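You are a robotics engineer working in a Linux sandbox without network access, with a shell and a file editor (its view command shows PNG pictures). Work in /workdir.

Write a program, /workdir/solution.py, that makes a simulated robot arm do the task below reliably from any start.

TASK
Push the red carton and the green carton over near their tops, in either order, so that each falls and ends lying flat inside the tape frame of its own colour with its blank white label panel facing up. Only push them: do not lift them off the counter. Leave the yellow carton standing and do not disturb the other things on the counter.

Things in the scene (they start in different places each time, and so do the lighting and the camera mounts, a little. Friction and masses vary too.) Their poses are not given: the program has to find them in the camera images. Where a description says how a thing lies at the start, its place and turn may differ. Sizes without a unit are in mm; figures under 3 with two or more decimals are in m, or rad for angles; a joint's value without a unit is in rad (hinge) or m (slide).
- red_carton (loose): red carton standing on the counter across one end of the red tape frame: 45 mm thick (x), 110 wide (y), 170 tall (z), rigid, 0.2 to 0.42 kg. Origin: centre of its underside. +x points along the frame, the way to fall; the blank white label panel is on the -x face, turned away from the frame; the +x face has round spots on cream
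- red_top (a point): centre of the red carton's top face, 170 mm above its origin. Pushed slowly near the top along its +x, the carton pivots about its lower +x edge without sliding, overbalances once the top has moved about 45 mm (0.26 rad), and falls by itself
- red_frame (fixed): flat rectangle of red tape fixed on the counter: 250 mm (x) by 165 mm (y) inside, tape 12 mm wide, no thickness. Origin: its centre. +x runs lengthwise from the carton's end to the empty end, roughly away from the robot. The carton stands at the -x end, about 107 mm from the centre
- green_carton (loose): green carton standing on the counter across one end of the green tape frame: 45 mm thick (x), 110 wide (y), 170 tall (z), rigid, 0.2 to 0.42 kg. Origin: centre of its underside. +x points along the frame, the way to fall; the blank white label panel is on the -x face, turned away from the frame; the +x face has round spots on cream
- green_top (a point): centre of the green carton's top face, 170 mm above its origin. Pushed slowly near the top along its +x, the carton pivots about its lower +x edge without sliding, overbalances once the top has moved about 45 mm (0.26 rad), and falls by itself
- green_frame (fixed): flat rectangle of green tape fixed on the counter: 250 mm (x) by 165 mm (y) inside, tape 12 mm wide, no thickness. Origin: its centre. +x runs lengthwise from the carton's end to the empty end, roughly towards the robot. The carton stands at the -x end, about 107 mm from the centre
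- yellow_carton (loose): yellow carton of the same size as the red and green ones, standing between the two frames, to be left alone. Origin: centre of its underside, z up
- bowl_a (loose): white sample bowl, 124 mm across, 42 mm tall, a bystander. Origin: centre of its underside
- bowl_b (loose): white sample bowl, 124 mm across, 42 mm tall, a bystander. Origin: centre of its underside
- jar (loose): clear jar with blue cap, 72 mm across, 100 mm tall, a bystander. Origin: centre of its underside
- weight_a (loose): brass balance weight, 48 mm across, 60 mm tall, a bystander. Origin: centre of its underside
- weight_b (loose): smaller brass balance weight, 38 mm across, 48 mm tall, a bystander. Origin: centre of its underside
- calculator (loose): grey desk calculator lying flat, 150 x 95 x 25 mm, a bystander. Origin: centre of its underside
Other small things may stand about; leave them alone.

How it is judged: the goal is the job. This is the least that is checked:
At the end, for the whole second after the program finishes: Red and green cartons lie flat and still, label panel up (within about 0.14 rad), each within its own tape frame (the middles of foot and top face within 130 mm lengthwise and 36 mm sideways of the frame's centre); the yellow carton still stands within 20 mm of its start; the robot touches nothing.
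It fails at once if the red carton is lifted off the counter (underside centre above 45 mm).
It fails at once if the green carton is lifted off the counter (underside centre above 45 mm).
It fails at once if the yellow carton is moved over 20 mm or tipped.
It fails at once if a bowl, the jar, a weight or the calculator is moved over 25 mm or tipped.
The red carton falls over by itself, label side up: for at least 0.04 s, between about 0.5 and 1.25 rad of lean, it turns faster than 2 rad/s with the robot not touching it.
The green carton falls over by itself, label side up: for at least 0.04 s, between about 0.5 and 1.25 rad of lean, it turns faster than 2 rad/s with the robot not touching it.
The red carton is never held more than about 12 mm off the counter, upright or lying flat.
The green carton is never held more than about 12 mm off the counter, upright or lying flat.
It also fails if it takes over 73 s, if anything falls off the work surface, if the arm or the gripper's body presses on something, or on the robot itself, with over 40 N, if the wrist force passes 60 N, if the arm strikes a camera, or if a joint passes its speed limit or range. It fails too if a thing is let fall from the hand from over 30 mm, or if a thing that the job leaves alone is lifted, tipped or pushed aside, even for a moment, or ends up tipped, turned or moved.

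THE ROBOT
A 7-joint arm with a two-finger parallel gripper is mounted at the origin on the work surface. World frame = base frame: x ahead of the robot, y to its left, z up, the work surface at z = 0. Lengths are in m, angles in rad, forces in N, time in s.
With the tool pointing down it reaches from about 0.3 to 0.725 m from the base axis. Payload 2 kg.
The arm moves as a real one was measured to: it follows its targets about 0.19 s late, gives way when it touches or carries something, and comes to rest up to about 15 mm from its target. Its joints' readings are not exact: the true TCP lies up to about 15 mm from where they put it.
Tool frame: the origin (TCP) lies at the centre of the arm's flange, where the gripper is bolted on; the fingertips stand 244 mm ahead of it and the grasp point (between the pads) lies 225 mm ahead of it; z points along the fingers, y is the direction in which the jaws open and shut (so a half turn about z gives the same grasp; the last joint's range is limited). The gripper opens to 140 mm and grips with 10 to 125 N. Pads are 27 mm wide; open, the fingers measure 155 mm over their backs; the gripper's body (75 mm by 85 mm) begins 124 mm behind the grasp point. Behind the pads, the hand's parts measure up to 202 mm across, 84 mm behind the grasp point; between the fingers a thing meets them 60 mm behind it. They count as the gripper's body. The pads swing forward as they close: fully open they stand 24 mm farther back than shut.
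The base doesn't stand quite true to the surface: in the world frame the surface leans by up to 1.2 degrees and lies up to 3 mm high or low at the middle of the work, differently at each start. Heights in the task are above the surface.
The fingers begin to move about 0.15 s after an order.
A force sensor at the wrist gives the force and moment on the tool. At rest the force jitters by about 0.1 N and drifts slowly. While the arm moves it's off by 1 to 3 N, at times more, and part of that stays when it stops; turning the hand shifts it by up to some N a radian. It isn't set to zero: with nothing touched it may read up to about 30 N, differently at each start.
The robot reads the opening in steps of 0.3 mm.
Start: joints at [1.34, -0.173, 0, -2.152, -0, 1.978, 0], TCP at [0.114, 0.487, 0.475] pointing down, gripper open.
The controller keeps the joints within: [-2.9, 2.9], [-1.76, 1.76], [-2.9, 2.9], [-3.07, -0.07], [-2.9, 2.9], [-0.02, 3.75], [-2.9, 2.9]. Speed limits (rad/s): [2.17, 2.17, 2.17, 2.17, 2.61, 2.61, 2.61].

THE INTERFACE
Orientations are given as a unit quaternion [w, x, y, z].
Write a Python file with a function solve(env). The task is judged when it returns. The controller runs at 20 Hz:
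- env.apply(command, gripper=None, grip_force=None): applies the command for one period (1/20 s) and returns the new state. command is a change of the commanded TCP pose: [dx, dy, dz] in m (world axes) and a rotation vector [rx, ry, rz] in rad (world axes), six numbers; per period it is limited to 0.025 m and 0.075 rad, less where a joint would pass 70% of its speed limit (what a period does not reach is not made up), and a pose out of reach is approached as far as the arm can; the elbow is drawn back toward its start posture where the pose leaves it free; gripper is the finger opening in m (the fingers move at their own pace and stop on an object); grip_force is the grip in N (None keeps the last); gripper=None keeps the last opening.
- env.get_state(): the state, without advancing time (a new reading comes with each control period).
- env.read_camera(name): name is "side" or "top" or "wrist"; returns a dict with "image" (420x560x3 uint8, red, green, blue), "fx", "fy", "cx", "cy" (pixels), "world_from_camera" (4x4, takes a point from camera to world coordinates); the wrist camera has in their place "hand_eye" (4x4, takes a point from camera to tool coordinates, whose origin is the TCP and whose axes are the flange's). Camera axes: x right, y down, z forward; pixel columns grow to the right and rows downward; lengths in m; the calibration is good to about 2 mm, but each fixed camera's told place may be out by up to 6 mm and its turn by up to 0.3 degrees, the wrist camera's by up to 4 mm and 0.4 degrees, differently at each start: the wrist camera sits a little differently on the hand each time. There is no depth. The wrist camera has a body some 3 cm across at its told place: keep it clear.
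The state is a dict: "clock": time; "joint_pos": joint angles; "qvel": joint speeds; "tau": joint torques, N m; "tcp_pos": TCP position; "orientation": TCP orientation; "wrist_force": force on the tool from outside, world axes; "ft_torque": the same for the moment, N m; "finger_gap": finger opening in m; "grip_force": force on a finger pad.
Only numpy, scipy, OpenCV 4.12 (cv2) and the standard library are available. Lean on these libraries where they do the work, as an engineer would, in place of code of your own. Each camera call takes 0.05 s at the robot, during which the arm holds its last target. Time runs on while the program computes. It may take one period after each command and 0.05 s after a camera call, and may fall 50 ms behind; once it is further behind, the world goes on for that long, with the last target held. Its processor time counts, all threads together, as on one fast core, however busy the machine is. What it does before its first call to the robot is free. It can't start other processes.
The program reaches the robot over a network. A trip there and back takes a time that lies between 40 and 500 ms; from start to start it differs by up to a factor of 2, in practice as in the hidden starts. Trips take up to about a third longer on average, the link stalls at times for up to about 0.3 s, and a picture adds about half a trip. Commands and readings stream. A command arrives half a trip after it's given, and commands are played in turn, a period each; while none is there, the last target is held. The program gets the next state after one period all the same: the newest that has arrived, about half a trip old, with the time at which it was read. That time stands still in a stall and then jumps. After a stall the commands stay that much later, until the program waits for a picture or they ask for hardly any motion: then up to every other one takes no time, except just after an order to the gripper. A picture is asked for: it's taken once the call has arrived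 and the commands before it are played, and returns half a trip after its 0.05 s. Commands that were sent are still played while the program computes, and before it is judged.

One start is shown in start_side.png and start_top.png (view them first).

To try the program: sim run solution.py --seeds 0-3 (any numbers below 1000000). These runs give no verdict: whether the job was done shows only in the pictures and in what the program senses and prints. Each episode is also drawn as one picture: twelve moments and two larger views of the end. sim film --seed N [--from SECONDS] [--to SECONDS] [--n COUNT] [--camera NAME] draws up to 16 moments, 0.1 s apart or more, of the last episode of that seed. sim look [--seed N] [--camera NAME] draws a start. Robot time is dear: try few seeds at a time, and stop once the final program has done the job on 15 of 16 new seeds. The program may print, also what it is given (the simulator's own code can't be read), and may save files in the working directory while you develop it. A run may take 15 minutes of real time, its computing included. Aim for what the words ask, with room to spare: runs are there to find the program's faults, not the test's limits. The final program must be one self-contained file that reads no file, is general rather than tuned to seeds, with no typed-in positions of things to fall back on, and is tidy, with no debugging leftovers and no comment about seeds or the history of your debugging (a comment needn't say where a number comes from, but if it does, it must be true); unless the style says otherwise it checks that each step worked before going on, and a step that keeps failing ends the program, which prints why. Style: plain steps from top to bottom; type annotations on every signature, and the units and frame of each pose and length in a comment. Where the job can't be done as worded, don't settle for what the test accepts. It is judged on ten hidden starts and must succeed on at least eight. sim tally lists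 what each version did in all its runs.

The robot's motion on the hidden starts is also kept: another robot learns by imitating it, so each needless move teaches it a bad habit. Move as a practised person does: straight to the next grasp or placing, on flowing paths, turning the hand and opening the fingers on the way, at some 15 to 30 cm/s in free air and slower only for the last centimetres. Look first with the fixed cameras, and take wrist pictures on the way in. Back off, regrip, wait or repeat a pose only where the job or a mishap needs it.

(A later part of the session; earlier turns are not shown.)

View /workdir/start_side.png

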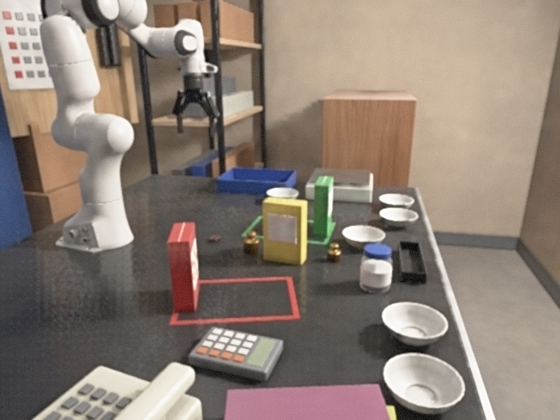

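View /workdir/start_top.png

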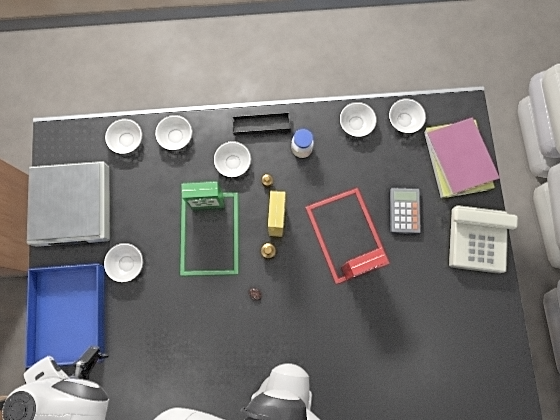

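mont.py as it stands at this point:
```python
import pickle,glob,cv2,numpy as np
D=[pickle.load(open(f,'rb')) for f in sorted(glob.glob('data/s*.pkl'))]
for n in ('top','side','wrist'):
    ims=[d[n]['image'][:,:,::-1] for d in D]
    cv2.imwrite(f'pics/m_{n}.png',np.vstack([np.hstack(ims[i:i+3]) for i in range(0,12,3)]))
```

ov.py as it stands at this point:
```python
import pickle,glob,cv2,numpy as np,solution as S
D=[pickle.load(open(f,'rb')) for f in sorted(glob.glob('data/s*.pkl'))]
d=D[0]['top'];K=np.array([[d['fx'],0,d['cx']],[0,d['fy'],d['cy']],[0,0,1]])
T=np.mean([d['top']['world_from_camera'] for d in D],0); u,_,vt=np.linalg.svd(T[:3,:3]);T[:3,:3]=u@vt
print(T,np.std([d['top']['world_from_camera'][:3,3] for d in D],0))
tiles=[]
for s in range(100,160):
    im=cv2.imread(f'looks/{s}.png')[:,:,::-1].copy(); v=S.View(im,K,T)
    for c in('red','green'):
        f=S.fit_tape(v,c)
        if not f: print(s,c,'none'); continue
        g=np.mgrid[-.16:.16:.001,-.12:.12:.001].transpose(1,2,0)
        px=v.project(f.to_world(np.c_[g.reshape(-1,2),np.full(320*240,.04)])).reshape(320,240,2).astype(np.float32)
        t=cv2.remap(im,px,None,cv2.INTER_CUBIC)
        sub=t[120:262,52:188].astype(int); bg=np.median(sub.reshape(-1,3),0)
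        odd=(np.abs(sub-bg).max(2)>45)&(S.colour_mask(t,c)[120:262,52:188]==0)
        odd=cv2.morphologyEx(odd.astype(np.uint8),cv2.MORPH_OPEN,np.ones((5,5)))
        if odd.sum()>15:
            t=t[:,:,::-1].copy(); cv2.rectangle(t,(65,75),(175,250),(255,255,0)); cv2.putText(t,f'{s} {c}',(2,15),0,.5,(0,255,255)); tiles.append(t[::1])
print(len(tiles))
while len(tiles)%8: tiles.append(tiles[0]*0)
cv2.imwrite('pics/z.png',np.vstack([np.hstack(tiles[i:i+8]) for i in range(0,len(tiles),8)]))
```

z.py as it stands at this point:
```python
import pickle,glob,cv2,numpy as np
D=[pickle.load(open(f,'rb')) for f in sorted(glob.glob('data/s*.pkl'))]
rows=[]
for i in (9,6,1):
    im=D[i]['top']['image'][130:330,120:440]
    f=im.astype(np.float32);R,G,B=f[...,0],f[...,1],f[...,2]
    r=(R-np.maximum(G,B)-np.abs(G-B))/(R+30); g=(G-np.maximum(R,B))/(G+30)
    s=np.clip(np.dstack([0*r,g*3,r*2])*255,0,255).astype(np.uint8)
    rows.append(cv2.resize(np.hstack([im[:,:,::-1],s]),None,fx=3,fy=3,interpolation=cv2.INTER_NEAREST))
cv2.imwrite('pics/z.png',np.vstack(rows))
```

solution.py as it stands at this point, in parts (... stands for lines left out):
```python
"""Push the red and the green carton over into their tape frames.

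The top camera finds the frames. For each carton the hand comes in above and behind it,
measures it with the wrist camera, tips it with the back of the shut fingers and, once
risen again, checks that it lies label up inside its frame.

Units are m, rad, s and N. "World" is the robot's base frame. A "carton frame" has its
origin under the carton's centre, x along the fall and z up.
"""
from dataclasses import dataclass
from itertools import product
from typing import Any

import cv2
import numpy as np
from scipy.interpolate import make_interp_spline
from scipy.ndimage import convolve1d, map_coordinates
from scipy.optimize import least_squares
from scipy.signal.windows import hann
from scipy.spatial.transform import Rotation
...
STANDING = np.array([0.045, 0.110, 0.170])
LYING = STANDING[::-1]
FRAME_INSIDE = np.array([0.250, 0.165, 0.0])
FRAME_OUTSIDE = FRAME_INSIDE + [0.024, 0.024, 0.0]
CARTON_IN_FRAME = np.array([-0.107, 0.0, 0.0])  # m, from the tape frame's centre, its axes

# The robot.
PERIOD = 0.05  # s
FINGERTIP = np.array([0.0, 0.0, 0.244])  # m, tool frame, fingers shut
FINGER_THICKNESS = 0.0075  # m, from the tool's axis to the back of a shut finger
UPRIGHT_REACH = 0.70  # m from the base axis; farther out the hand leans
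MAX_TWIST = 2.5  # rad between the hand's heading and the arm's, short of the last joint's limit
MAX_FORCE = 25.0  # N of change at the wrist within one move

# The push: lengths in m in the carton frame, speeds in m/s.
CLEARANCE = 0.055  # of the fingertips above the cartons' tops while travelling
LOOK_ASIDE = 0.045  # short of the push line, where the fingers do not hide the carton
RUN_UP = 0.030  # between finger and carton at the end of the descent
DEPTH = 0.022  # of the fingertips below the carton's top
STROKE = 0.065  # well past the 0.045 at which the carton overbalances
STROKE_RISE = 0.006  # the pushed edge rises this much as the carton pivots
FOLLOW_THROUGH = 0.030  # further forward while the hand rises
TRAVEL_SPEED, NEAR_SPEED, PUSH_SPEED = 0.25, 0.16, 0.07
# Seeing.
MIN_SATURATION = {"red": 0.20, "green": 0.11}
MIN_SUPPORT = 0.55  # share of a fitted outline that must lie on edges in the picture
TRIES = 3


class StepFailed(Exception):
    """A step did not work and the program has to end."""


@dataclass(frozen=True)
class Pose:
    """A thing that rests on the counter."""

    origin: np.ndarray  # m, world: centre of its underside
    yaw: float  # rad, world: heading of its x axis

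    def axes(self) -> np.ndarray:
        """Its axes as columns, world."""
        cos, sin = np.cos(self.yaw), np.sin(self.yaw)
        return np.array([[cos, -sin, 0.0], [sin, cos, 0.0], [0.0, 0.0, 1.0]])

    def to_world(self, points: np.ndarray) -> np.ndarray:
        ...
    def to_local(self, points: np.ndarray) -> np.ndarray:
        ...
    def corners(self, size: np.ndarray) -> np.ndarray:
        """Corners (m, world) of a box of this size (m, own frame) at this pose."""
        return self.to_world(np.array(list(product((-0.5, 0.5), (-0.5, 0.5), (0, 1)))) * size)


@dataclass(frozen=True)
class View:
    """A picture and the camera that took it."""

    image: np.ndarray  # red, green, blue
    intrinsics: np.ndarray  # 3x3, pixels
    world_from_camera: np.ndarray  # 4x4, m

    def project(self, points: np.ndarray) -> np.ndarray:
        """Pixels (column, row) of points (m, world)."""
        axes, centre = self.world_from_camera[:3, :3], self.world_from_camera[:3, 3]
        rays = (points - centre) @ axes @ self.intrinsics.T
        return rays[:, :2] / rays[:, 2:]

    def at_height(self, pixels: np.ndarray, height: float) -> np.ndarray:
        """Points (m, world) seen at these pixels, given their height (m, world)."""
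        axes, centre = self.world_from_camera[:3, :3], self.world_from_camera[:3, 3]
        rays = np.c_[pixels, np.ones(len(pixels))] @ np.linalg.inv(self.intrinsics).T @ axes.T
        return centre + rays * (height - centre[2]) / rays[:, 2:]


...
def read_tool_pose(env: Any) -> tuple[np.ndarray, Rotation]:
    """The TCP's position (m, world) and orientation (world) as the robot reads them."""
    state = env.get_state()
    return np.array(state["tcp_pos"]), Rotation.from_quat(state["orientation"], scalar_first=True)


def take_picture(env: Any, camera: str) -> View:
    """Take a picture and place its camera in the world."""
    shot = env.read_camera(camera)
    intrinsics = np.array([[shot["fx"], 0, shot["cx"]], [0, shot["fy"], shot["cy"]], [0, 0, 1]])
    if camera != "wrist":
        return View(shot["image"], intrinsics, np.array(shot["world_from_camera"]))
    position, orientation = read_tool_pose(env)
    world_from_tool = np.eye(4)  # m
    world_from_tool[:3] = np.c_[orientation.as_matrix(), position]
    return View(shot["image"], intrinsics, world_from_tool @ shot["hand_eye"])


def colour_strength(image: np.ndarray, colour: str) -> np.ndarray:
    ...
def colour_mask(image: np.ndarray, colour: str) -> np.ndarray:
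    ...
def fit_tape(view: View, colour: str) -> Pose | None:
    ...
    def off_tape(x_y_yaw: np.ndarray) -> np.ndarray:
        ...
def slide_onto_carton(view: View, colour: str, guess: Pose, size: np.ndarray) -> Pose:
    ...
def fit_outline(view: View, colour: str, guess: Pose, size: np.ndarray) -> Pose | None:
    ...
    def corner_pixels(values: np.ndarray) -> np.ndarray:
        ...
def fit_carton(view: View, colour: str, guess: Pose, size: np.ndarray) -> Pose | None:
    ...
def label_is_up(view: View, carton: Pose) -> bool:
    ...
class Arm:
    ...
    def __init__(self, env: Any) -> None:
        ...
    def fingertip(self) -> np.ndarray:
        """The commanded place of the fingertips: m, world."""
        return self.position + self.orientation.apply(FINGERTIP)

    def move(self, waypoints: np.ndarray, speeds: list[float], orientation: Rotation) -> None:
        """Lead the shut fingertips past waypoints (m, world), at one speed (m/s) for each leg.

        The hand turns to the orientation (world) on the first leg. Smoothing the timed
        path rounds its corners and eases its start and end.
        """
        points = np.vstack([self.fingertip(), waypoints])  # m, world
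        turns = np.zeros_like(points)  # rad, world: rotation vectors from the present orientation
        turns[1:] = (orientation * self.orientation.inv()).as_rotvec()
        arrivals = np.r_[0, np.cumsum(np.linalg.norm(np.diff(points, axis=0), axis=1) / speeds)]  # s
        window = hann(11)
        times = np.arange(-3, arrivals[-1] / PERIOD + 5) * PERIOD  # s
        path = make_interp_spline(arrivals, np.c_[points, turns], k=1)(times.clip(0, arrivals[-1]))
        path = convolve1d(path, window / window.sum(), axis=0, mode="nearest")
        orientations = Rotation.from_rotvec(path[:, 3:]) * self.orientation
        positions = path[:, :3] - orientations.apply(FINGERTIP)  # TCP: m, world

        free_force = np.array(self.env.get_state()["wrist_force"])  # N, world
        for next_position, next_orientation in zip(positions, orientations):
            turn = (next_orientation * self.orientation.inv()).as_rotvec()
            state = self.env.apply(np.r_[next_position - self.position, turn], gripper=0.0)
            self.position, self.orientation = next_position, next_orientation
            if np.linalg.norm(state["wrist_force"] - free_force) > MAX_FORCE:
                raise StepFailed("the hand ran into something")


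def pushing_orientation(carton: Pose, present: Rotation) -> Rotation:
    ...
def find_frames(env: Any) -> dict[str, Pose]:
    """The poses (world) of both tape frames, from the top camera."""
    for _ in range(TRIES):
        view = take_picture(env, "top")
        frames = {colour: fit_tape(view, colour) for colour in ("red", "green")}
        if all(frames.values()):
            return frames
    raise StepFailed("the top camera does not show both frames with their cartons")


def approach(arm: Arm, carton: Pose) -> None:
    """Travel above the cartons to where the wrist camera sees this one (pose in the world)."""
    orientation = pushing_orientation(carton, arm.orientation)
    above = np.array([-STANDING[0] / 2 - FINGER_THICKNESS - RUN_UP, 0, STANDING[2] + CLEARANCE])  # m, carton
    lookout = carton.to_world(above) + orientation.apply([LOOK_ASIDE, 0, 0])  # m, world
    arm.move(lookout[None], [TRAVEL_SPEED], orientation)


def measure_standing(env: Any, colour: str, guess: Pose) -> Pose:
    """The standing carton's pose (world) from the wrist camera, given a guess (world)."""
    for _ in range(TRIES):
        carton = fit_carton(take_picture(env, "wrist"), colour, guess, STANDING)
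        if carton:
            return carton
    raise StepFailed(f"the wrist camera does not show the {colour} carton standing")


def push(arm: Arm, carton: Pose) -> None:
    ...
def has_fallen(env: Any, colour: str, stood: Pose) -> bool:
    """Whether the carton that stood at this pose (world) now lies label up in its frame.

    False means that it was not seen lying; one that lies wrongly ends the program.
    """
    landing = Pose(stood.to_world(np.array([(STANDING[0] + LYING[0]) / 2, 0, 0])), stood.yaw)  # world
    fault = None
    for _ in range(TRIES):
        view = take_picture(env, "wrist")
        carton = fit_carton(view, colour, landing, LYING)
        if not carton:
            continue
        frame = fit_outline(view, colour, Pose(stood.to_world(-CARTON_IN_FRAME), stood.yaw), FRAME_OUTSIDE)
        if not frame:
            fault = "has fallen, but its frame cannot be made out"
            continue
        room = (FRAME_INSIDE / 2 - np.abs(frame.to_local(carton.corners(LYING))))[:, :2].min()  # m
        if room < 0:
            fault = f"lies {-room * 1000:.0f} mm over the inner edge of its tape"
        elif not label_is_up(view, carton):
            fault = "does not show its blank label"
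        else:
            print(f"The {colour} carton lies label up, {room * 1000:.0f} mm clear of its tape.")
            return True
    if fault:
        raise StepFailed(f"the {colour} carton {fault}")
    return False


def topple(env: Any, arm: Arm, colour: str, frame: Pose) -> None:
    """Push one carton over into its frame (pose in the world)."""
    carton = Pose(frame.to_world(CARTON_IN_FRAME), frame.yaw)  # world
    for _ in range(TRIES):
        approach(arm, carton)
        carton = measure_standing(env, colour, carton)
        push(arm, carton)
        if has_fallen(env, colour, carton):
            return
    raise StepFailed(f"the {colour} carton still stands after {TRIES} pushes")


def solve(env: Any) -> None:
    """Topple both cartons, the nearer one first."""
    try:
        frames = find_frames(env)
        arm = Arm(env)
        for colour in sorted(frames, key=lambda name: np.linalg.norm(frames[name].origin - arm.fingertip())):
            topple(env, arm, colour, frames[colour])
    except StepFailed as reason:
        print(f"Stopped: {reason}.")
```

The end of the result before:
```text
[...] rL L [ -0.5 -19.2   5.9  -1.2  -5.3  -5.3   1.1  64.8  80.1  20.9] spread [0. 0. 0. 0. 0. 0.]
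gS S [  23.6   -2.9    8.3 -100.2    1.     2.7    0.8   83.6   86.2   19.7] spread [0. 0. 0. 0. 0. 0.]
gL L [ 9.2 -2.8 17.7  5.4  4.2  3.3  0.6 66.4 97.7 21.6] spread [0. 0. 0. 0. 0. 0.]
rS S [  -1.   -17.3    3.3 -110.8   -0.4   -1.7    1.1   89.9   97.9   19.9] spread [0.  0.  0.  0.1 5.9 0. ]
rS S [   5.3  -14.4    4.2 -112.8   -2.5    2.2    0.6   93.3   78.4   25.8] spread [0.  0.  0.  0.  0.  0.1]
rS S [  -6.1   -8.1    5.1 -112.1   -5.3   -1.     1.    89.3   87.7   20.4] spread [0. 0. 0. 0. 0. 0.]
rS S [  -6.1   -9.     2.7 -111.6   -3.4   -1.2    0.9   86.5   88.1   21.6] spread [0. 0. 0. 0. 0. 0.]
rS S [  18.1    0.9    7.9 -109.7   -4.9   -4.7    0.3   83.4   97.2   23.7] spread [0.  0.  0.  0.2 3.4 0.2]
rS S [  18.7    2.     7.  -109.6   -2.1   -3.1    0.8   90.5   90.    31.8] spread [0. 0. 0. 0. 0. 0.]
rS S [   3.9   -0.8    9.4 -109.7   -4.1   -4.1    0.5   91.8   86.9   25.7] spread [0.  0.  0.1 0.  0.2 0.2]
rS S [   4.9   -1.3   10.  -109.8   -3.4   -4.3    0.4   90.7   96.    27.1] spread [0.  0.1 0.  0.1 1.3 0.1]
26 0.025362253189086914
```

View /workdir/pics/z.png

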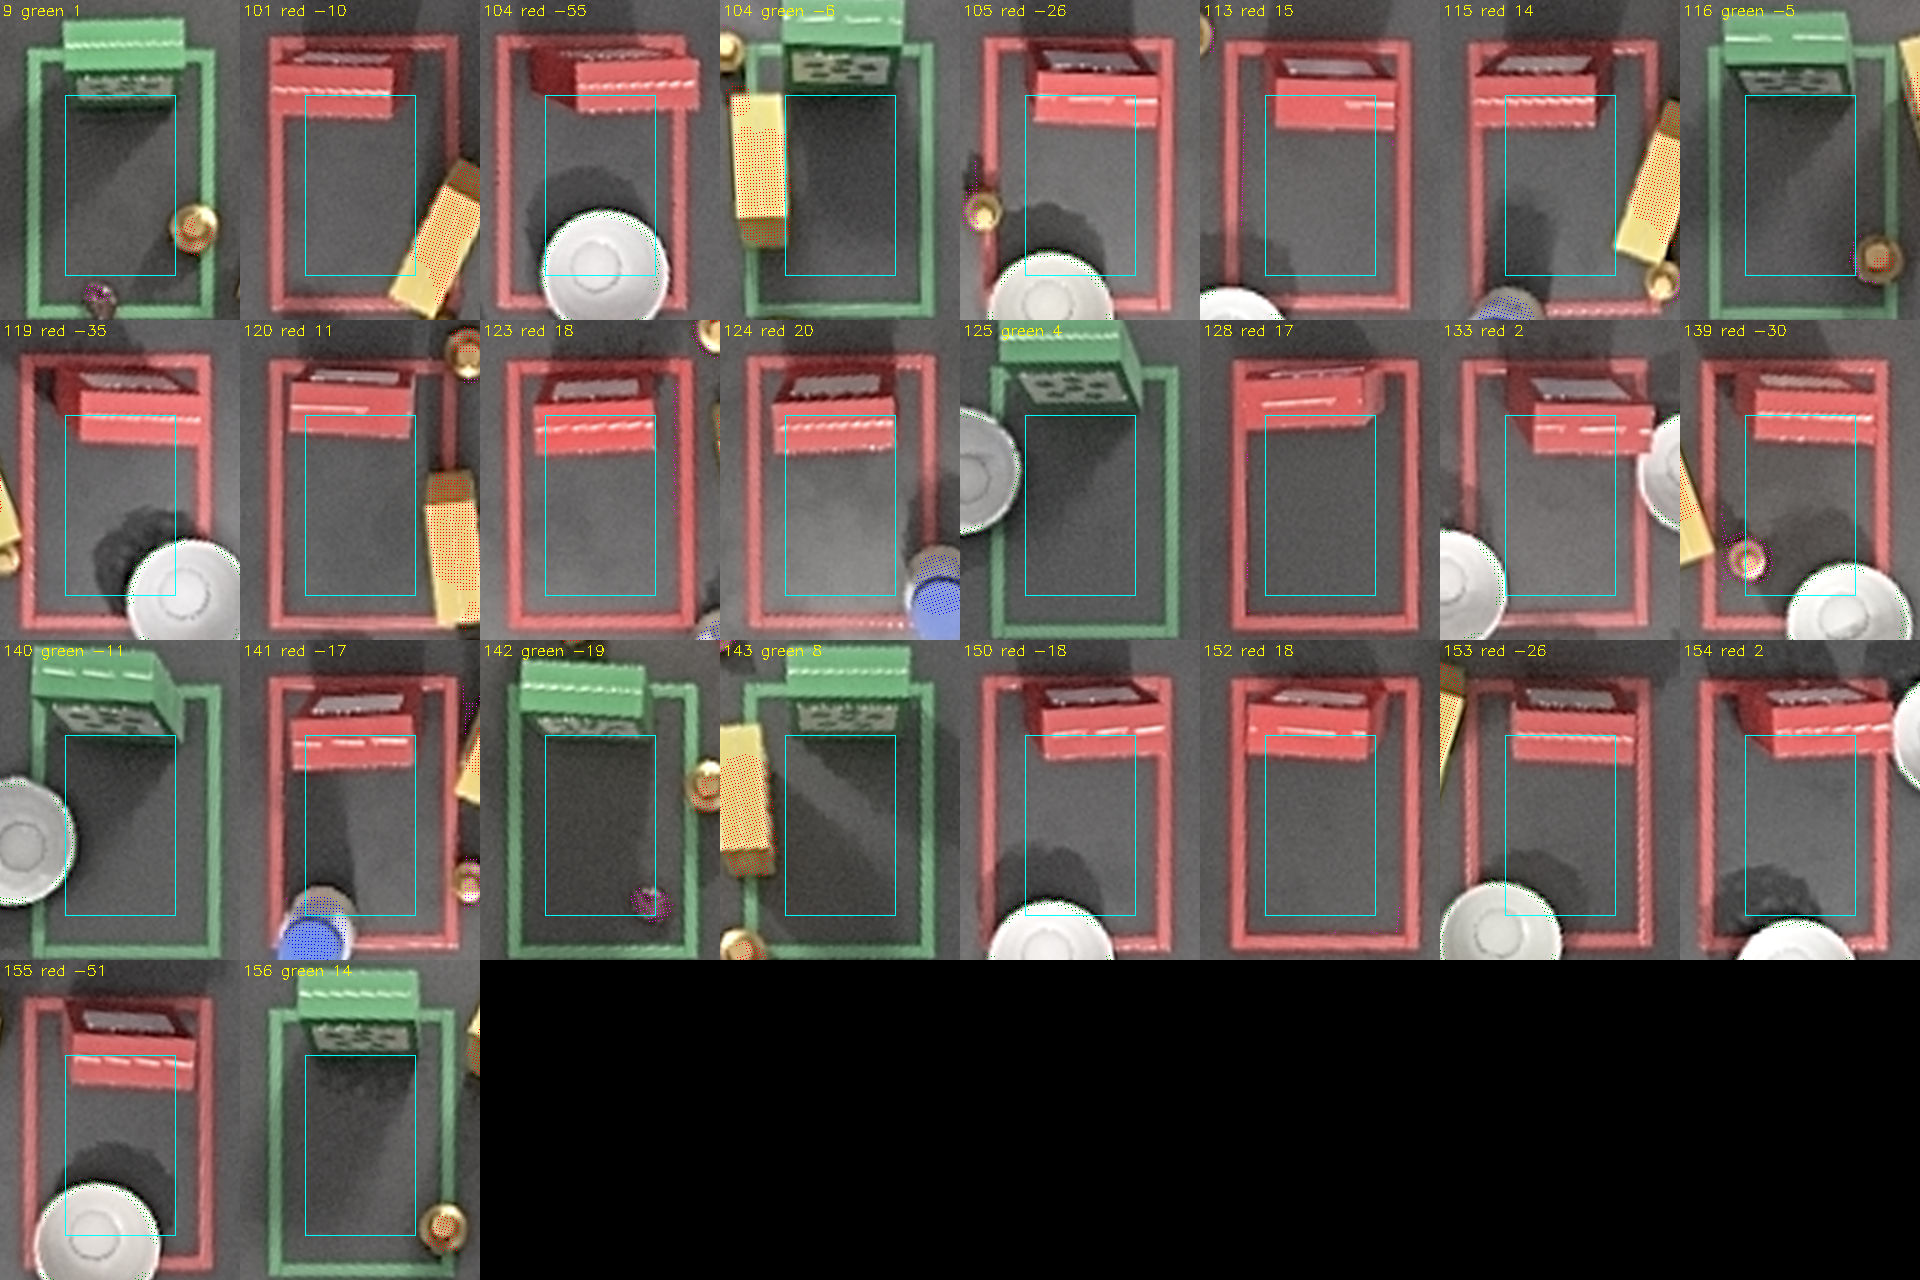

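```bash
cd /workdir; cat > solution.py <<'E'
"""Push the red and the green carton over into their tape frames.

The top camera finds the frames and whatever stands near them. For each carton the hand
comes in above and behind it, measures it with the wrist camera, tips it with the back of
the shut fingers and, once risen again, checks that it lies label up inside its frame.
A carton that would fall on something is first slid clear by a push near its foot; if the
frame has no clear place for it, it is left standing.

Units are m, rad, s and N. "World" is the robot's base frame. A carton's or a tape frame's
own axes have their origin on the counter under its centre, x along the fall and z up.
"""
from dataclasses import dataclass
from itertools import product
from typing import Any

import cv2
import numpy as np
from scipy.interpolate import make_interp_spline
from scipy.ndimage import convolve1d, map_coordinates
from scipy.optimize import least_squares
from scipy.signal.windows import hann
from scipy.spatial.transform import Rotation

# The things: sizes in m along their own axes.
STANDING = np.array([0.045, 0.110, 0.170])
LYING = STANDING[::-1]
FRAME_INSIDE = np.array([0.250, 0.165, 0.0])
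FRAME_OUTSIDE = FRAME_INSIDE + [0.024, 0.024, 0.0]
CARTON_IN_FRAME = -0.107  # m, along the tape frame's x
JAR_HEIGHT, BOWL_HEIGHT, SMALL_HEIGHT = 0.100, 0.042, 0.025  # m above the counter

# The robot.
PERIOD = 0.05  # s
FINGERTIP = np.array([0.0, 0.0, 0.244])  # m, tool frame, fingers shut
FINGER_THICKNESS = 0.0075  # m, from the tool's axis to the back of a shut finger
UPRIGHT_REACH = 0.70  # m from the base axis; farther out the hand leans
MAX_TWIST = 2.6  # rad between the hand's heading and the arm's, short of the last joint's limit
MAX_FORCE = 25.0  # N of change at the wrist within one move
TRAVEL_SPEED, NEAR_SPEED, PUSH_SPEED, CREEP_SPEED = 0.25, 0.16, 0.07, 0.03  # m/s
TURN_SPEED = 0.6  # rad/s

# The pushes: lengths in m along the standing carton's axes.
TOUCH = STANDING[0] / 2 + FINGER_THICKNESS  # of the fingertips from its centre at first contact
TRAVEL_HEIGHT = STANDING[2] + 0.055
PUSH_HEIGHT = STANDING[2] - 0.022
LOOK_ASIDE = 0.025  # short of the push line, so that the fingers do not hide the carton
RUN_UP = 0.030  # between finger and carton at the end of a descent
STROKE = 0.065  # well past the 0.045 at which the carton overbalances
STROKE_RISE = 0.006  # the pushed edge rises this much as the carton pivots
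FOLLOW_THROUGH = 0.030  # further forward while the hand rises
SLIDE_HEIGHT = 0.028  # low enough for the carton to slide instead of tipping
SLIDE_LEAN = 0.40  # rad; keeps the hand's links off the carton while the tips slide it
MIN_MARGIN, AMPLE_MARGIN = 0.005, 0.012  # between a fallen carton and the tape or other things

# Seeing.
MIN_SATURATION = {"red": 0.20, "green": 0.11, "yellow": 0.22, "blue": 0.15, "brown": 0.17}
HAND_ROW = 285  # from this row down the wrist picture is mostly hand
TRIES = 3


class StepFailed(Exception):
    """A step did not work and the program has to end."""


@dataclass(frozen=True)
class Pose:
    """A thing that rests on the counter."""

    origin: np.ndarray  # m, world: centre of its underside
    yaw: float  # rad, world: heading of its x axis

    def axes(self) -> np.ndarray:
        """Its axes as columns, world."""
        cos, sin = np.cos(self.yaw), np.sin(self.yaw)
        return np.array([[cos, -sin, 0.0], [sin, cos, 0.0], [0.0, 0.0, 1.0]])

    def to_world(self, points: np.ndarray | list) -> np.ndarray:
        """Points in m, from its own axes to the world."""
        return points @ self.axes().T + self.origin

    def to_local(self, points: np.ndarray) -> np.ndarray:
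        """Points in m, from the world to its own axes."""
        return (points - self.origin) @ self.axes()

    def moved(self, x: float, y: float = 0.0, turn: float = 0.0) -> "Pose":
        """The pose (world) after a shift (m, own axes) and a turn (rad)."""
        return Pose(self.to_world([x, y, 0.0]), self.yaw + turn)

    def corners(self, size: np.ndarray) -> np.ndarray:
        """Corners (m, world) of a box of this size (m, own axes) at this pose."""
        return self.to_world(np.array(list(product((-0.5, 0.5), (-0.5, 0.5), (0, 1)))) * size)


@dataclass(frozen=True)
class Site:
    """A tape frame and its carton: poses in the world."""

    frame: Pose
    carton: Pose

    def shifted(self, shift: np.ndarray) -> "Site":
        """Both moved by the same shift (m, world)."""
        return Site(*(Pose(pose.origin + shift, pose.yaw) for pose in (self.frame, self.carton)))


@dataclass(frozen=True)
class View:
    """A picture and the camera that took it."""

    image: np.ndarray  # red, green, blue
    intrinsics: np.ndarray  # 3x3, pixels
    world_from_camera: np.ndarray  # 4x4, m

    def project(self, points: np.ndarray) -> np.ndarray:
        """Pixels (column, row) of points (m, world)."""
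        axes, centre = self.world_from_camera[:3, :3], self.world_from_camera[:3, 3]
        rays = (points - centre) @ axes @ self.intrinsics.T
        return rays[:, :2] / rays[:, 2:]

    def at_height(self, pixels: np.ndarray, height: float) -> np.ndarray:
        """Points (m, world) seen at these pixels, given their height (m, world)."""
        axes, centre = self.world_from_camera[:3, :3], self.world_from_camera[:3, 3]
        rays = np.c_[pixels, np.ones(len(pixels))] @ np.linalg.inv(self.intrinsics).T @ axes.T
        return centre + rays * (height - centre[2]) / rays[:, 2:]

    def outline(self, pose: Pose, size: np.ndarray) -> np.ndarray:
        """The polygon (pixels) round a box of this pose (world) and size (m)."""
        corners = self.project(pose.corners(size))
        return corners[cv2.convexHull(corners.astype(np.float32), returnPoints=False).ravel()]

    def paint(self, site: Site, size: np.ndarray) -> np.ndarray:
        """How a site (world) with a carton of this size (m) would look: 1 tape, 2 carton, else 0."""
        canvas = np.zeros(self.image.shape[:2], np.uint8)
        for pose, box, value in ((site.frame, FRAME_OUTSIDE, 1), (site.frame, FRAME_INSIDE, 0), (site.carton, size, 2)):
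            cv2.fillConvexPoly(canvas, np.round(self.outline(pose, box)).astype(np.int32), value)
        return canvas


# ---------------------------------------------------------------- pictures

def read_tool_pose(env: Any) -> tuple[np.ndarray, Rotation]:
    """The TCP's position (m, world) and orientation (world) as the robot reads them."""
    state = env.get_state()
    return np.array(state["tcp_pos"]), Rotation.from_quat(state["orientation"], scalar_first=True)


def take_picture(env: Any, camera: str) -> View:
    """Take a picture and place its camera in the world."""
    shot = env.read_camera(camera)
    intrinsics = np.array([[shot["fx"], 0, shot["cx"]], [0, shot["fy"], shot["cy"]], [0, 0, 1]])
    if camera != "wrist":
        return View(shot["image"], intrinsics, np.array(shot["world_from_camera"]))
    position, orientation = read_tool_pose(env)
    world_from_tool = np.eye(4)  # m
    world_from_tool[:3] = np.c_[orientation.as_matrix(), position]
    return View(shot["image"][:HAND_ROW], intrinsics, world_from_tool @ shot["hand_eye"])


def colour_mask(image: np.ndarray, colour: str) -> np.ndarray:
    """1 where a pixel has the colour, else 0. Brass counts as yellow; pink and orange are not red."""
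    red, green, blue = cv2.split(image.astype(np.float32))
    strength = {"red": red - np.maximum(green, blue) - np.abs(green - blue),
                "green": green - np.maximum(red, blue),
                "yellow": np.minimum(red, green) - blue,
                "blue": blue - np.maximum(red, green),
                "brown": red - np.minimum(green, blue)}[colour]
    brightness = np.maximum.reduce([red, green, blue]) + 30  # the offset keeps dark noise out
    return np.uint8(strength > MIN_SATURATION[colour] * brightness)


def square(side: int) -> np.ndarray:
    """A square kernel, side in pixels."""
    return np.ones((side, side), np.uint8)


def pixels_of(mask: np.ndarray) -> np.ndarray:
    """The set pixels (column, row) of a mask."""
    return np.argwhere(mask)[:, ::-1]


def largest_patch(mask: np.ndarray, bridge: int) -> np.ndarray:
    """The largest part of a mask, counting pieces less than `bridge` pixels apart as one."""
    _, patches = cv2.connectedComponents(cv2.dilate(mask, square(bridge)))
    return mask & (patches == np.bincount(patches[mask > 0], minlength=1).argmax())


# ---------------------------------------------------------------- the top camera

def fit_site_from_top(view: View, colour: str) -> Site | None:
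    """The tape frame of this colour, with its carton at the usual place in it (world)."""
    mask = largest_patch(colour_mask(view.image, colour), bridge=15)
    carton = cv2.morphologyEx(cv2.morphologyEx(mask, cv2.MORPH_CLOSE, square(5)), cv2.MORPH_OPEN, square(9))
    tape = mask > cv2.dilate(carton, square(5))
    if not carton.any() or tape.sum() < 400:
        return None
    tape_points = view.at_height(pixels_of(tape), 0.0)  # m, world
    centre = cv2.minAreaRect(tape_points[:, :2].astype(np.float32))[0]  # m, world
    fall = tape_points.mean(0) - view.at_height(pixels_of(carton), STANDING[2] / 2).mean(0)  # m, world

    def off_tape(x_y_yaw: np.ndarray) -> np.ndarray:
        """Distance (m) of each tape point from the middle of the tape, for a pose in the world."""
        local = Pose(np.r_[x_y_yaw[:2], 0.0], x_y_yaw[2]).to_local(tape_points)
        return (np.abs(local) - (FRAME_INSIDE + FRAME_OUTSIDE) / 4)[:, :2].max(1)

    fit = least_squares(off_tape, [*centre, np.arctan2(fall[1], fall[0])], loss="cauchy", f_scale=0.008)
    if np.mean(np.abs(fit.fun) < 0.012) < 0.6:
        return None
    frame = Pose(np.r_[fit.x[:2], 0.0], fit.x[2])
    return Site(frame, frame.moved(CARTON_IN_FRAME))


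def find_bystanders(view: View, sites: list[Site]) -> np.ndarray:
    """Points (m, world) that other things take up, from a top picture.

    Each kind is told by its colour and placed by its height. The tall ones come first, so
    that their sides are not taken for something lower.
    """
    painted = np.maximum.reduce([view.paint(site, STANDING) for site in sites])
    tape = cv2.dilate(np.uint8(painted == 1), square(7))
    explained = cv2.dilate(np.uint8(painted == 2), square(9))
    yellow = cv2.morphologyEx(colour_mask(view.image, "yellow"), cv2.MORPH_CLOSE, square(3))
    small = yellow | (colour_mask(view.image, "brown") > tape)
    whiteness = view.image.min(2)
    white_rims = np.uint8((whiteness > 125) & (whiteness - cv2.erode(whiteness, square(5)) > 70)) > tape

    found = []
    for mask, height, solid in ((largest_patch(yellow, bridge=1), STANDING[2], True),
                                (colour_mask(view.image, "blue"), JAR_HEIGHT, False),
                                (small, SMALL_HEIGHT, True),
                                (white_rims, BOWL_HEIGHT, False)):
        _, patches = cv2.connectedComponents(np.uint8(mask > explained))
        points = view.at_height(pixels_of((patches > 0) & (np.bincount(patches.ravel())[patches] > 25)), height)
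        if solid:  # its colour reaches down to the counter
            feet = view.project(points - [0.0, 0.0, height - 0.008])
            points = points[map_coordinates(mask, feet.T[::-1], order=0) > 0]
        found.append(points)
        sides = np.zeros_like(explained)
        for share in np.linspace(0, 1, 5):
            columns, rows = np.round(view.project(points * [1, 1, share])).astype(int).T
            sides[rows.clip(0, sides.shape[0] - 1), columns.clip(0, sides.shape[1] - 1)] = 1
        explained |= cv2.dilate(sides, square(5))
    return np.vstack(found)


# ---------------------------------------------------------------- the wrist camera

def border_pixels(mask: np.ndarray) -> np.ndarray:
    """Pixels (column, row) along a mask's borders, leaving out specks, labels and the picture's rim."""
    contours, _ = cv2.findContours(mask, cv2.RETR_LIST, cv2.CHAIN_APPROX_NONE)
    kept = [contour[::5, 0] for contour in contours  # a hole's area is positive, a patch's negative
            if not -500 < cv2.contourArea(contour, oriented=True) < 10000]
    pixels = np.vstack([np.empty((0, 2)), *kept])
    return pixels[((pixels > 0) & (pixels < np.array(mask.shape[::-1]) - 1)).all(1)]


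def distance_outside(polygon: np.ndarray, pixels: np.ndarray) -> np.ndarray:
    """How far (pixels) each pixel lies outside a convex polygon; negative inside."""
    sides = np.roll(polygon, -1, axis=0) - polygon
    normals = sides @ [[0, -1], [1, 0]] / np.linalg.norm(sides, axis=1, keepdims=True)
    return (normals @ pixels.T - (normals * polygon).sum(1, keepdims=True)).max(0)


def fit_site_from_wrist(view: View, colour: str, guess: Site, size: np.ndarray) -> Site | None:
    """Fit a tape frame and its STANDING or LYING carton near a guess (poses in the world).

    They share a colour and overlap in the picture, so they are fitted as one silhouette.
    """
    mask = cv2.morphologyEx(colour_mask(view.image, colour), cv2.MORPH_CLOSE, square(7))
    border, beyond = border_pixels(mask), border_pixels(cv2.dilate(mask, square(9)))
    if len(border) < 100:
        return None

    # Coarsely: slide the expected silhouette over the picture.
    shrink, search = 3, 20  # pixels per cell; cells searched each way
    for _ in range(2):
        expected = np.uint8(view.paint(guess, size)[::shrink, ::shrink] > 0)
        match = cv2.matchTemplate(np.pad(mask[::shrink, ::shrink], search), expected, cv2.TM_CCORR)
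        offset = (np.array(cv2.minMaxLoc(match)[3]) - search) * shrink  # pixels
        middle = guess.carton.to_world([[0.0, 0.0, size[2] / 2]])  # m, world
        guess = guess.shifted((view.at_height(view.project(middle) + offset, middle[0, 2]) - middle)[0])

    # Finely. The changes: x, y, z (m, world) and yaw (rad) of both; x, y (m, own axes) and
    # yaw (rad) of the carton alone; how far the colour bleeds over the edges (pixels).
    limits = np.array([0.04, 0.04, 0.04, 0.15, 0.03, 0.03, 0.2, 1.5])

    def changed(changes: np.ndarray) -> Site:
        """The guess (world) with the changes made."""
        carton = guess.carton.moved(changes[4], changes[5], changes[3] + changes[6])
        return Site(guess.frame.moved(0.0, turn=changes[3]), carton).shifted(changes[:3])

    def misfit(leading: np.ndarray) -> np.ndarray:
        """In pixels: the border belongs on the silhouette's edge, what is beyond it outside."""
        changes = np.r_[leading, np.zeros(len(limits) - len(leading))]
        site, pixels = changed(changes), np.r_[border, beyond]
        tape = np.maximum(distance_outside(view.outline(site.frame, FRAME_OUTSIDE), pixels),
                          -distance_outside(view.outline(site.frame, FRAME_INSIDE), pixels))
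        distance = np.minimum(tape, distance_outside(view.outline(site.carton, size), pixels)) - changes[7]
        return np.r_[distance[:len(border)], np.minimum(distance[len(border):] - 3, 0)]

    best = np.zeros(len(limits))
    for tolerance, count in ((12, 4), (4, 8), (1, 8)):  # pixels; how many changes are free
        fit = least_squares(misfit, best[:count], bounds=(-limits[:count], limits[:count]), x_scale=limits[:count],
                            loss="cauchy", f_scale=tolerance, ftol=2e-3, max_nfev=15)
        best[:count] = fit.x
    on_edge = np.mean(np.abs(fit.fun[:len(border)]) < 2)
    carton_area = view.paint(changed(best), size) == 2
    return changed(best) if on_edge > 0.6 and mask[carton_area].sum() > 0.5 * carton_area.sum() else None


def label_is_up(view: View, carton: Pose) -> bool:
    """Whether the top of a lying carton (pose in the world) shows a white panel free of spots."""
    panel = np.mgrid[-0.005:0.040:12j, -0.025:0.025:12j].reshape(2, -1).T  # m, its own axes
    pixels = view.project(carton.to_world(np.c_[panel, np.full(len(panel), LYING[2])]))
    samples = cv2.remap(view.image, pixels[None].astype(np.float32), None, cv2.INTER_LINEAR)
    _, saturation, value = cv2.cvtColor(samples, cv2.COLOR_RGB2HSV)[0].T
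    return bool(np.mean((saturation < 50) & (value > 90)) > 0.8)


# ---------------------------------------------------------------- where a carton will land

def landing(carton: Pose) -> Pose:
    """Where a standing carton will lie once it has pivoted about its front edge (both world)."""
    return carton.moved((STANDING[0] + LYING[0]) / 2)


def room_to_tape(frame: Pose, lying: Pose) -> float:
    """The least distance (m) from a lying carton to the tape's inner edge (poses in the world)."""
    return (FRAME_INSIDE / 2 - np.abs(frame.to_local(lying.corners(LYING))))[:, :2].min()


def room_to_things(box: Pose, size: np.ndarray, things: np.ndarray) -> float:
    """The least level distance (m) from a box (pose in the world, size in m) to points (m, world)."""
    excess = (np.abs(box.to_local(things)) - size / 2)[:, :2]
    return np.min(np.linalg.norm(excess.clip(0), axis=1) + np.minimum(excess.max(1), 0), initial=np.inf)


def landing_margin(frame: Pose, carton: Pose, things: np.ndarray) -> float:
    """The room (m) a standing carton will have when fallen; negative if it hits tape or things (all world)."""
    return min(room_to_tape(frame, landing(carton)), room_to_things(landing(carton), LYING, things))


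def best_slide(site: Site, things: np.ndarray) -> Pose:
    """The pose (world) within one push from which the carton lands clearest of the things (m, world)."""
    def worth(goal: Pose) -> float:
        """The margin (m) at a goal (world), less a little for the effort."""
        margin = min(landing_margin(site.frame, goal, things), room_to_things(goal, STANDING, things), AMPLE_MARGIN)
        return margin - 0.03 * np.linalg.norm(goal.origin - site.carton.origin) - 0.01 * abs(goal.yaw - site.carton.yaw)

    options = product(np.arange(0.008, 0.05, 0.003), np.linspace(-0.5, 0.5, 7), np.linspace(-0.09, 0.09, 7))
    return max((site.carton.moved(-back, back * slant, turn) for back, slant, turn in options), key=worth)


# ---------------------------------------------------------------- moving

class Arm:
    """Streams fingertip paths, with the fingers shut, and keeps track of the commanded pose."""

    def __init__(self, env: Any) -> None:
        self.env = env
        self.position, self.orientation = read_tool_pose(env)  # commanded TCP: m, world

    def fingertip(self) -> np.ndarray:
        """The commanded place of the fingertips: m, world."""
        return self.position + self.orientation.apply(FINGERTIP)

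    def step(self, position: np.ndarray, orientation: Rotation, free_force: np.ndarray) -> None:
        """Command a TCP pose (m, world) for one period; the wrist force (N, world) must stay near free_force."""
        turn = (orientation * self.orientation.inv()).as_rotvec()  # rad, world
        state = self.env.apply(np.r_[position - self.position, turn], gripper=0.0)
        self.position, self.orientation = position, orientation
        if np.linalg.norm(state["wrist_force"] - free_force) > MAX_FORCE:
            raise StepFailed("the hand ran into something")

    def sweep(self, waypoints: np.ndarray, speeds: list[float], orientation: Rotation) -> None:
        """Lead the fingertips past waypoints (m, world), at one speed (m/s) for each leg.

        The hand turns to the orientation (world) on the first leg. Smoothing the timed
        path rounds its corners and eases its start and end.
        """
        points = np.vstack([self.fingertip(), waypoints])  # m, world
        turns = np.zeros_like(points)  # rad, world: rotation vectors from the present orientation
        turns[1:] = (orientation * self.orientation.inv()).as_rotvec()
        durations = np.linalg.norm(np.diff(points, axis=0), axis=1) / speeds  # s
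        durations[0] = max(durations[0], np.linalg.norm(turns[1]) / TURN_SPEED, PERIOD)
        arrivals = np.r_[0, np.cumsum(durations)]  # s
        times = np.arange(-3, arrivals[-1] / PERIOD + 5) * PERIOD  # s
        path = make_interp_spline(arrivals, np.c_[points, turns], k=1)(times.clip(0, arrivals[-1]))
        path = convolve1d(path, hann(11) / hann(11).sum(), axis=0, mode="nearest")
        orientations = Rotation.from_rotvec(path[:, 3:]) * self.orientation
        free_force = np.array(self.env.get_state()["wrist_force"])
        for fingertip, orientation_now in zip(path[:, :3], orientations):
            self.step(fingertip - orientation_now.apply(FINGERTIP), orientation_now, free_force)

    def creep(self, goal: np.ndarray) -> None:
        """Bring the fingertips to a goal (m, world) by the robot's readings, making up for the arm's give."""
        free_force = np.array(self.env.get_state()["wrist_force"])
        for _ in range(round(6.0 / PERIOD)):
            position, orientation = read_tool_pose(self.env)
            error = goal - position - orientation.apply(FINGERTIP)  # m, world
            distance = np.linalg.norm(error)
            if distance < 0.003:
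                return
            gain = min(1.3, CREEP_SPEED / distance)  # 1/s, low enough for the arm's delay
            self.step(self.position + gain * error * PERIOD, self.orientation, free_force)
        raise StepFailed("the hand cannot reach the place from which to slide the carton")


def heading_across(carton: Pose, present: Rotation) -> float:
    """The hand's heading (rad, world) nearest its present one that turns a finger's back to a carton (world)."""
    across = carton.axes()[:, 1]
    across *= np.sign(across @ present.apply([1, 0, 0]))
    return np.arctan2(across[1], across[0])


def tipping_orientation(carton: Pose, present: Rotation) -> Rotation:
    """The hand's orientation (world) for tipping a carton (world): upright where the reach allows."""
    behind = carton.to_world([-TOUCH - RUN_UP, 0, 0])  # m, world
    bearing = np.arctan2(behind[1], behind[0])  # rad, world
    heading = np.clip(heading_across(carton, present), bearing - MAX_TWIST, bearing + MAX_TWIST)
    lean = np.arcsin(np.clip((np.hypot(*behind[:2]) - UPRIGHT_REACH) / FINGERTIP[2], 0, 0.5))
    lean_outwards = Rotation.from_rotvec(lean * np.array([np.sin(bearing), -np.cos(bearing), 0]))
    return lean_outwards * Rotation.from_euler("xz", [np.pi, heading])


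# ---------------------------------------------------------------- the steps

def survey(env: Any) -> tuple[dict[str, Site], np.ndarray]:
    """Both sites (world) and the points that bystanders take up (m, world), from the top camera."""
    for _ in range(TRIES):
        view = take_picture(env, "top")
        sites = {colour: fit_site_from_top(view, colour) for colour in ("red", "green")}
        if all(sites.values()):
            return sites, find_bystanders(view, list(sites.values()))
    raise StepFailed("the top camera does not show both frames with their cartons")


def approach(arm: Arm, carton: Pose) -> None:
    """Travel above the cartons to where the wrist camera sees this one (pose in the world)."""
    orientation = tipping_orientation(carton, arm.orientation)
    lookout = carton.to_world([[-TOUCH - RUN_UP, 0, TRAVEL_HEIGHT]]) + orientation.apply([LOOK_ASIDE, 0, 0])
    arm.sweep(lookout, [TRAVEL_SPEED], orientation)


def measure(env: Any, colour: str, guess: Site) -> Site:
    """The frame and its standing carton (world) from the wrist camera, given a guess (world)."""
    for _ in range(TRIES):
        site = fit_site_from_wrist(take_picture(env, "wrist"), colour, guess, STANDING)
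        if site:
            return site
    raise StepFailed(f"the wrist camera does not show the {colour} carton standing")


def slide(arm: Arm, carton: Pose, goal: Pose) -> None:
    """Slide a standing carton back to a goal (both world) by pushing near the foot of its front."""
    lean_away = Rotation.from_rotvec(SLIDE_LEAN * goal.axes()[:, 1])
    orientation = lean_away * Rotation.from_euler("xz", [np.pi, heading_across(goal, arm.orientation)])
    back = goal.to_local(carton.origin)  # m, the goal's axes
    # Pushing in line with the carton's centre keeps it from turning off the finger's flat edge.
    contact = np.array([TOUCH, back[1] / back[0] * STANDING[0] / 2, SLIDE_HEIGHT])  # m, the carton's axes
    start = goal.to_world(contact + back + [0.008, 0, 0])  # m, world
    ready = goal.to_world(contact + back + [0.020, 0, 0])  # m, world
    above = goal.to_world(back + [TOUCH + RUN_UP, contact[1], TRAVEL_HEIGHT])  # m, world
    arm.sweep(np.array([above, ready]), [NEAR_SPEED, NEAR_SPEED], orientation)
    arm.creep(start)
    arm.creep(goal.to_world(contact))
    arm.sweep(np.array([ready, above]), [NEAR_SPEED, TRAVEL_SPEED], orientation)


def line_up(env: Any, arm: Arm, colour: str, guess: Site, nearby: np.ndarray) -> Site:
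    """Come to the carton and see to it that it will land clear; returns its site (world).

    `guess` is in the world; `nearby` holds the bystanders' points in m along the tape frame's axes.
    """
    for slides_left in range(TRIES, -1, -1):
        approach(arm, guess.carton)
        site = measure(env, colour, guess)
        if landing_margin(site.frame, site.carton, site.frame.to_world(nearby)) >= MIN_MARGIN:
            return site
        site = measure(env, colour, site)  # a tight place needs a picture with the arm at rest
        things = site.frame.to_world(nearby)  # m, world
        goal = best_slide(site, things)
        margin, goal_margin = (landing_margin(site.frame, pose, things) for pose in (site.carton, goal))  # m
        if margin >= MIN_MARGIN or goal_margin < max(margin, 0) + 0.003 or not slides_left:
            break
        print(f"The {colour} carton's landing has {margin * 1000:.0f} mm of room: sliding it first.")
        slide(arm, site.carton, goal)
        guess = Site(site.frame, goal)
    if margin < 0:
        raise StepFailed(f"the {colour} carton cannot land inside its frame without hitting something")
    return site


def tip_over(arm: Arm, carton: Pose) -> None:
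    """Dip behind a carton (pose in the world), push it near its top and rise again, in one sweep."""
    waypoints = [[-TOUCH - RUN_UP, 0, PUSH_HEIGHT],  # m, the carton's axes
                 [-TOUCH, 0, PUSH_HEIGHT],
                 [-TOUCH + STROKE, 0, PUSH_HEIGHT + STROKE_RISE],
                 [-TOUCH + STROKE + FOLLOW_THROUGH, 0, TRAVEL_HEIGHT]]
    arm.sweep(carton.to_world(waypoints), [NEAR_SPEED, PUSH_SPEED, PUSH_SPEED, NEAR_SPEED], arm.orientation)


def has_fallen(env: Any, colour: str, before: Site) -> bool:
    """Whether the carton of this site (world) now lies label up in its frame; False if it still stands."""
    fault = "is seen neither standing nor lying label up"
    for _ in range(TRIES):
        view = take_picture(env, "wrist")
        site = fit_site_from_wrist(view, colour, Site(before.frame, landing(before.carton)), LYING)
        if site and label_is_up(view, site.carton):
            room = room_to_tape(site.frame, site.carton)  # m
            if room >= 0:
                print(f"The {colour} carton lies label up, {room * 1000:.0f} mm clear of its tape.")
                return True
            fault = f"lies {-room * 1000:.0f} mm over the inner edge of its tape"
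        elif fit_site_from_wrist(view, colour, before, STANDING):
            return False
    raise StepFailed(f"the {colour} carton {fault}")


def topple(env: Any, arm: Arm, colour: str, site: Site, bystanders: np.ndarray) -> None:
    """Push one carton over into its frame; the site and the bystanders' points (m) are in the world."""
    nearby = site.frame.to_local(bystanders)  # m, the tape frame's axes
    nearby = nearby[(np.abs(nearby[:, :2]) < FRAME_OUTSIDE[:2] / 2 + [0.06, 0.01]).all(1)]
    for _ in range(TRIES):
        site = line_up(env, arm, colour, site, nearby)
        tip_over(arm, site.carton)
        if has_fallen(env, colour, site):
            return
    raise StepFailed(f"the {colour} carton still stands after {TRIES} pushes")


def solve(env: Any) -> None:
    """Topple both cartons, the nearer one first."""
    try:
        sites, bystanders = survey(env)
        arm = Arm(env)
        for colour in sorted(sites, key=lambda name: np.linalg.norm(sites[name].frame.origin - arm.fingertip())):
            topple(env, arm, colour, sites[colour], bystanders)
    except StepFailed as reason:
        print(f"Stopped: {reason}.")
E
cat > ob2.py <<'E'
from solution import *
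import pickle,glob,time
D=[pickle.load(open(f,'rb')) for f in sorted(glob.glob('data/s*.pkl'))]
d=D[0]['top'];K=np.array([[d['fx'],0,d['cx']],[0,d['fy'],d['cy']],[0,0,1]])
T=np.mean([d['top']['world_from_camera'] for d in D],0); u,_,vt=np.linalg.svd(T[:3,:3]);T[:3,:3]=u@vt
V=[(i,View(d['top']['image'],K,d['top']['world_from_camera'])) for i,d in enumerate(D[:12])]+[(s,View(cv2.imread(f'looks/{s}.png')[:,:,::-1].copy(),K,T)) for s in range(100,160)]
tiles=[]
for s,v in V:
    t=time.time();F={c:fit_site_from_top(v,c) for c in('red','green')}; O=find_bystanders(v,list(F.values())); t=time.time()-t
    for c,st in F.items():
        f=st.frame; l=f.to_local(O); l=l[(np.abs(l[:, :2]) < FRAME_OUTSIDE[:2] / 2 + [0.06, 0.01]).all(1)]; o=f.to_world(l)
        cl=landing_margin(f,st.carton,o)
        if cl<.022:
            t2=time.time();goal=best_slide(st,o);t2=time.time()-t2
            g=np.mgrid[-.18:.14:.001,-.12:.12:.001].transpose(1,2,0)
            px=v.project(f.to_world(np.c_[g.reshape(-1,2),np.full(320*240,.03)])).reshape(320,240,2).astype(np.float32)
            im=cv2.remap(v.image,px,None,cv2.INTER_CUBIC)[:,:,::-1].copy()
            for x,y,_ in l: cv2.circle(im,(int(y*1e3+120),int(x*1e3+180)),0,(255,0,255),-1)
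            for p,co in((st.carton,(255,255,0)),(goal,(0,255,255)))[:1+(cl<.005)]:
                q=f.to_local(landing(p).corners(LYING))[:,1::-1]*1e3+[120,180]; cv2.polylines(im,[cv2.convexHull(q.astype(np.int32))],True,co)
            cv2.putText(im,f'{s} {c} {cl*1e3:.0f}>{landing_margin(f,goal,o)*1e3:.0f} r{np.hypot(*st.carton.origin[:2]):.2f}',(2,15),0,.5,(0,255,255)); tiles.append(im)
print(len(tiles),t,t2)
while len(tiles)%8: tiles.append(tiles[0]*0)
cv2.imwrite('pics/z.png',np.vstack([np.hstack(tiles[i:i+8]) for i in range(0,len(tiles),8)]))
E
python3 ob2.py
```

View /workdir/pics/z.png

```text
22 0.054552555084228516 0.06387162208557129
```

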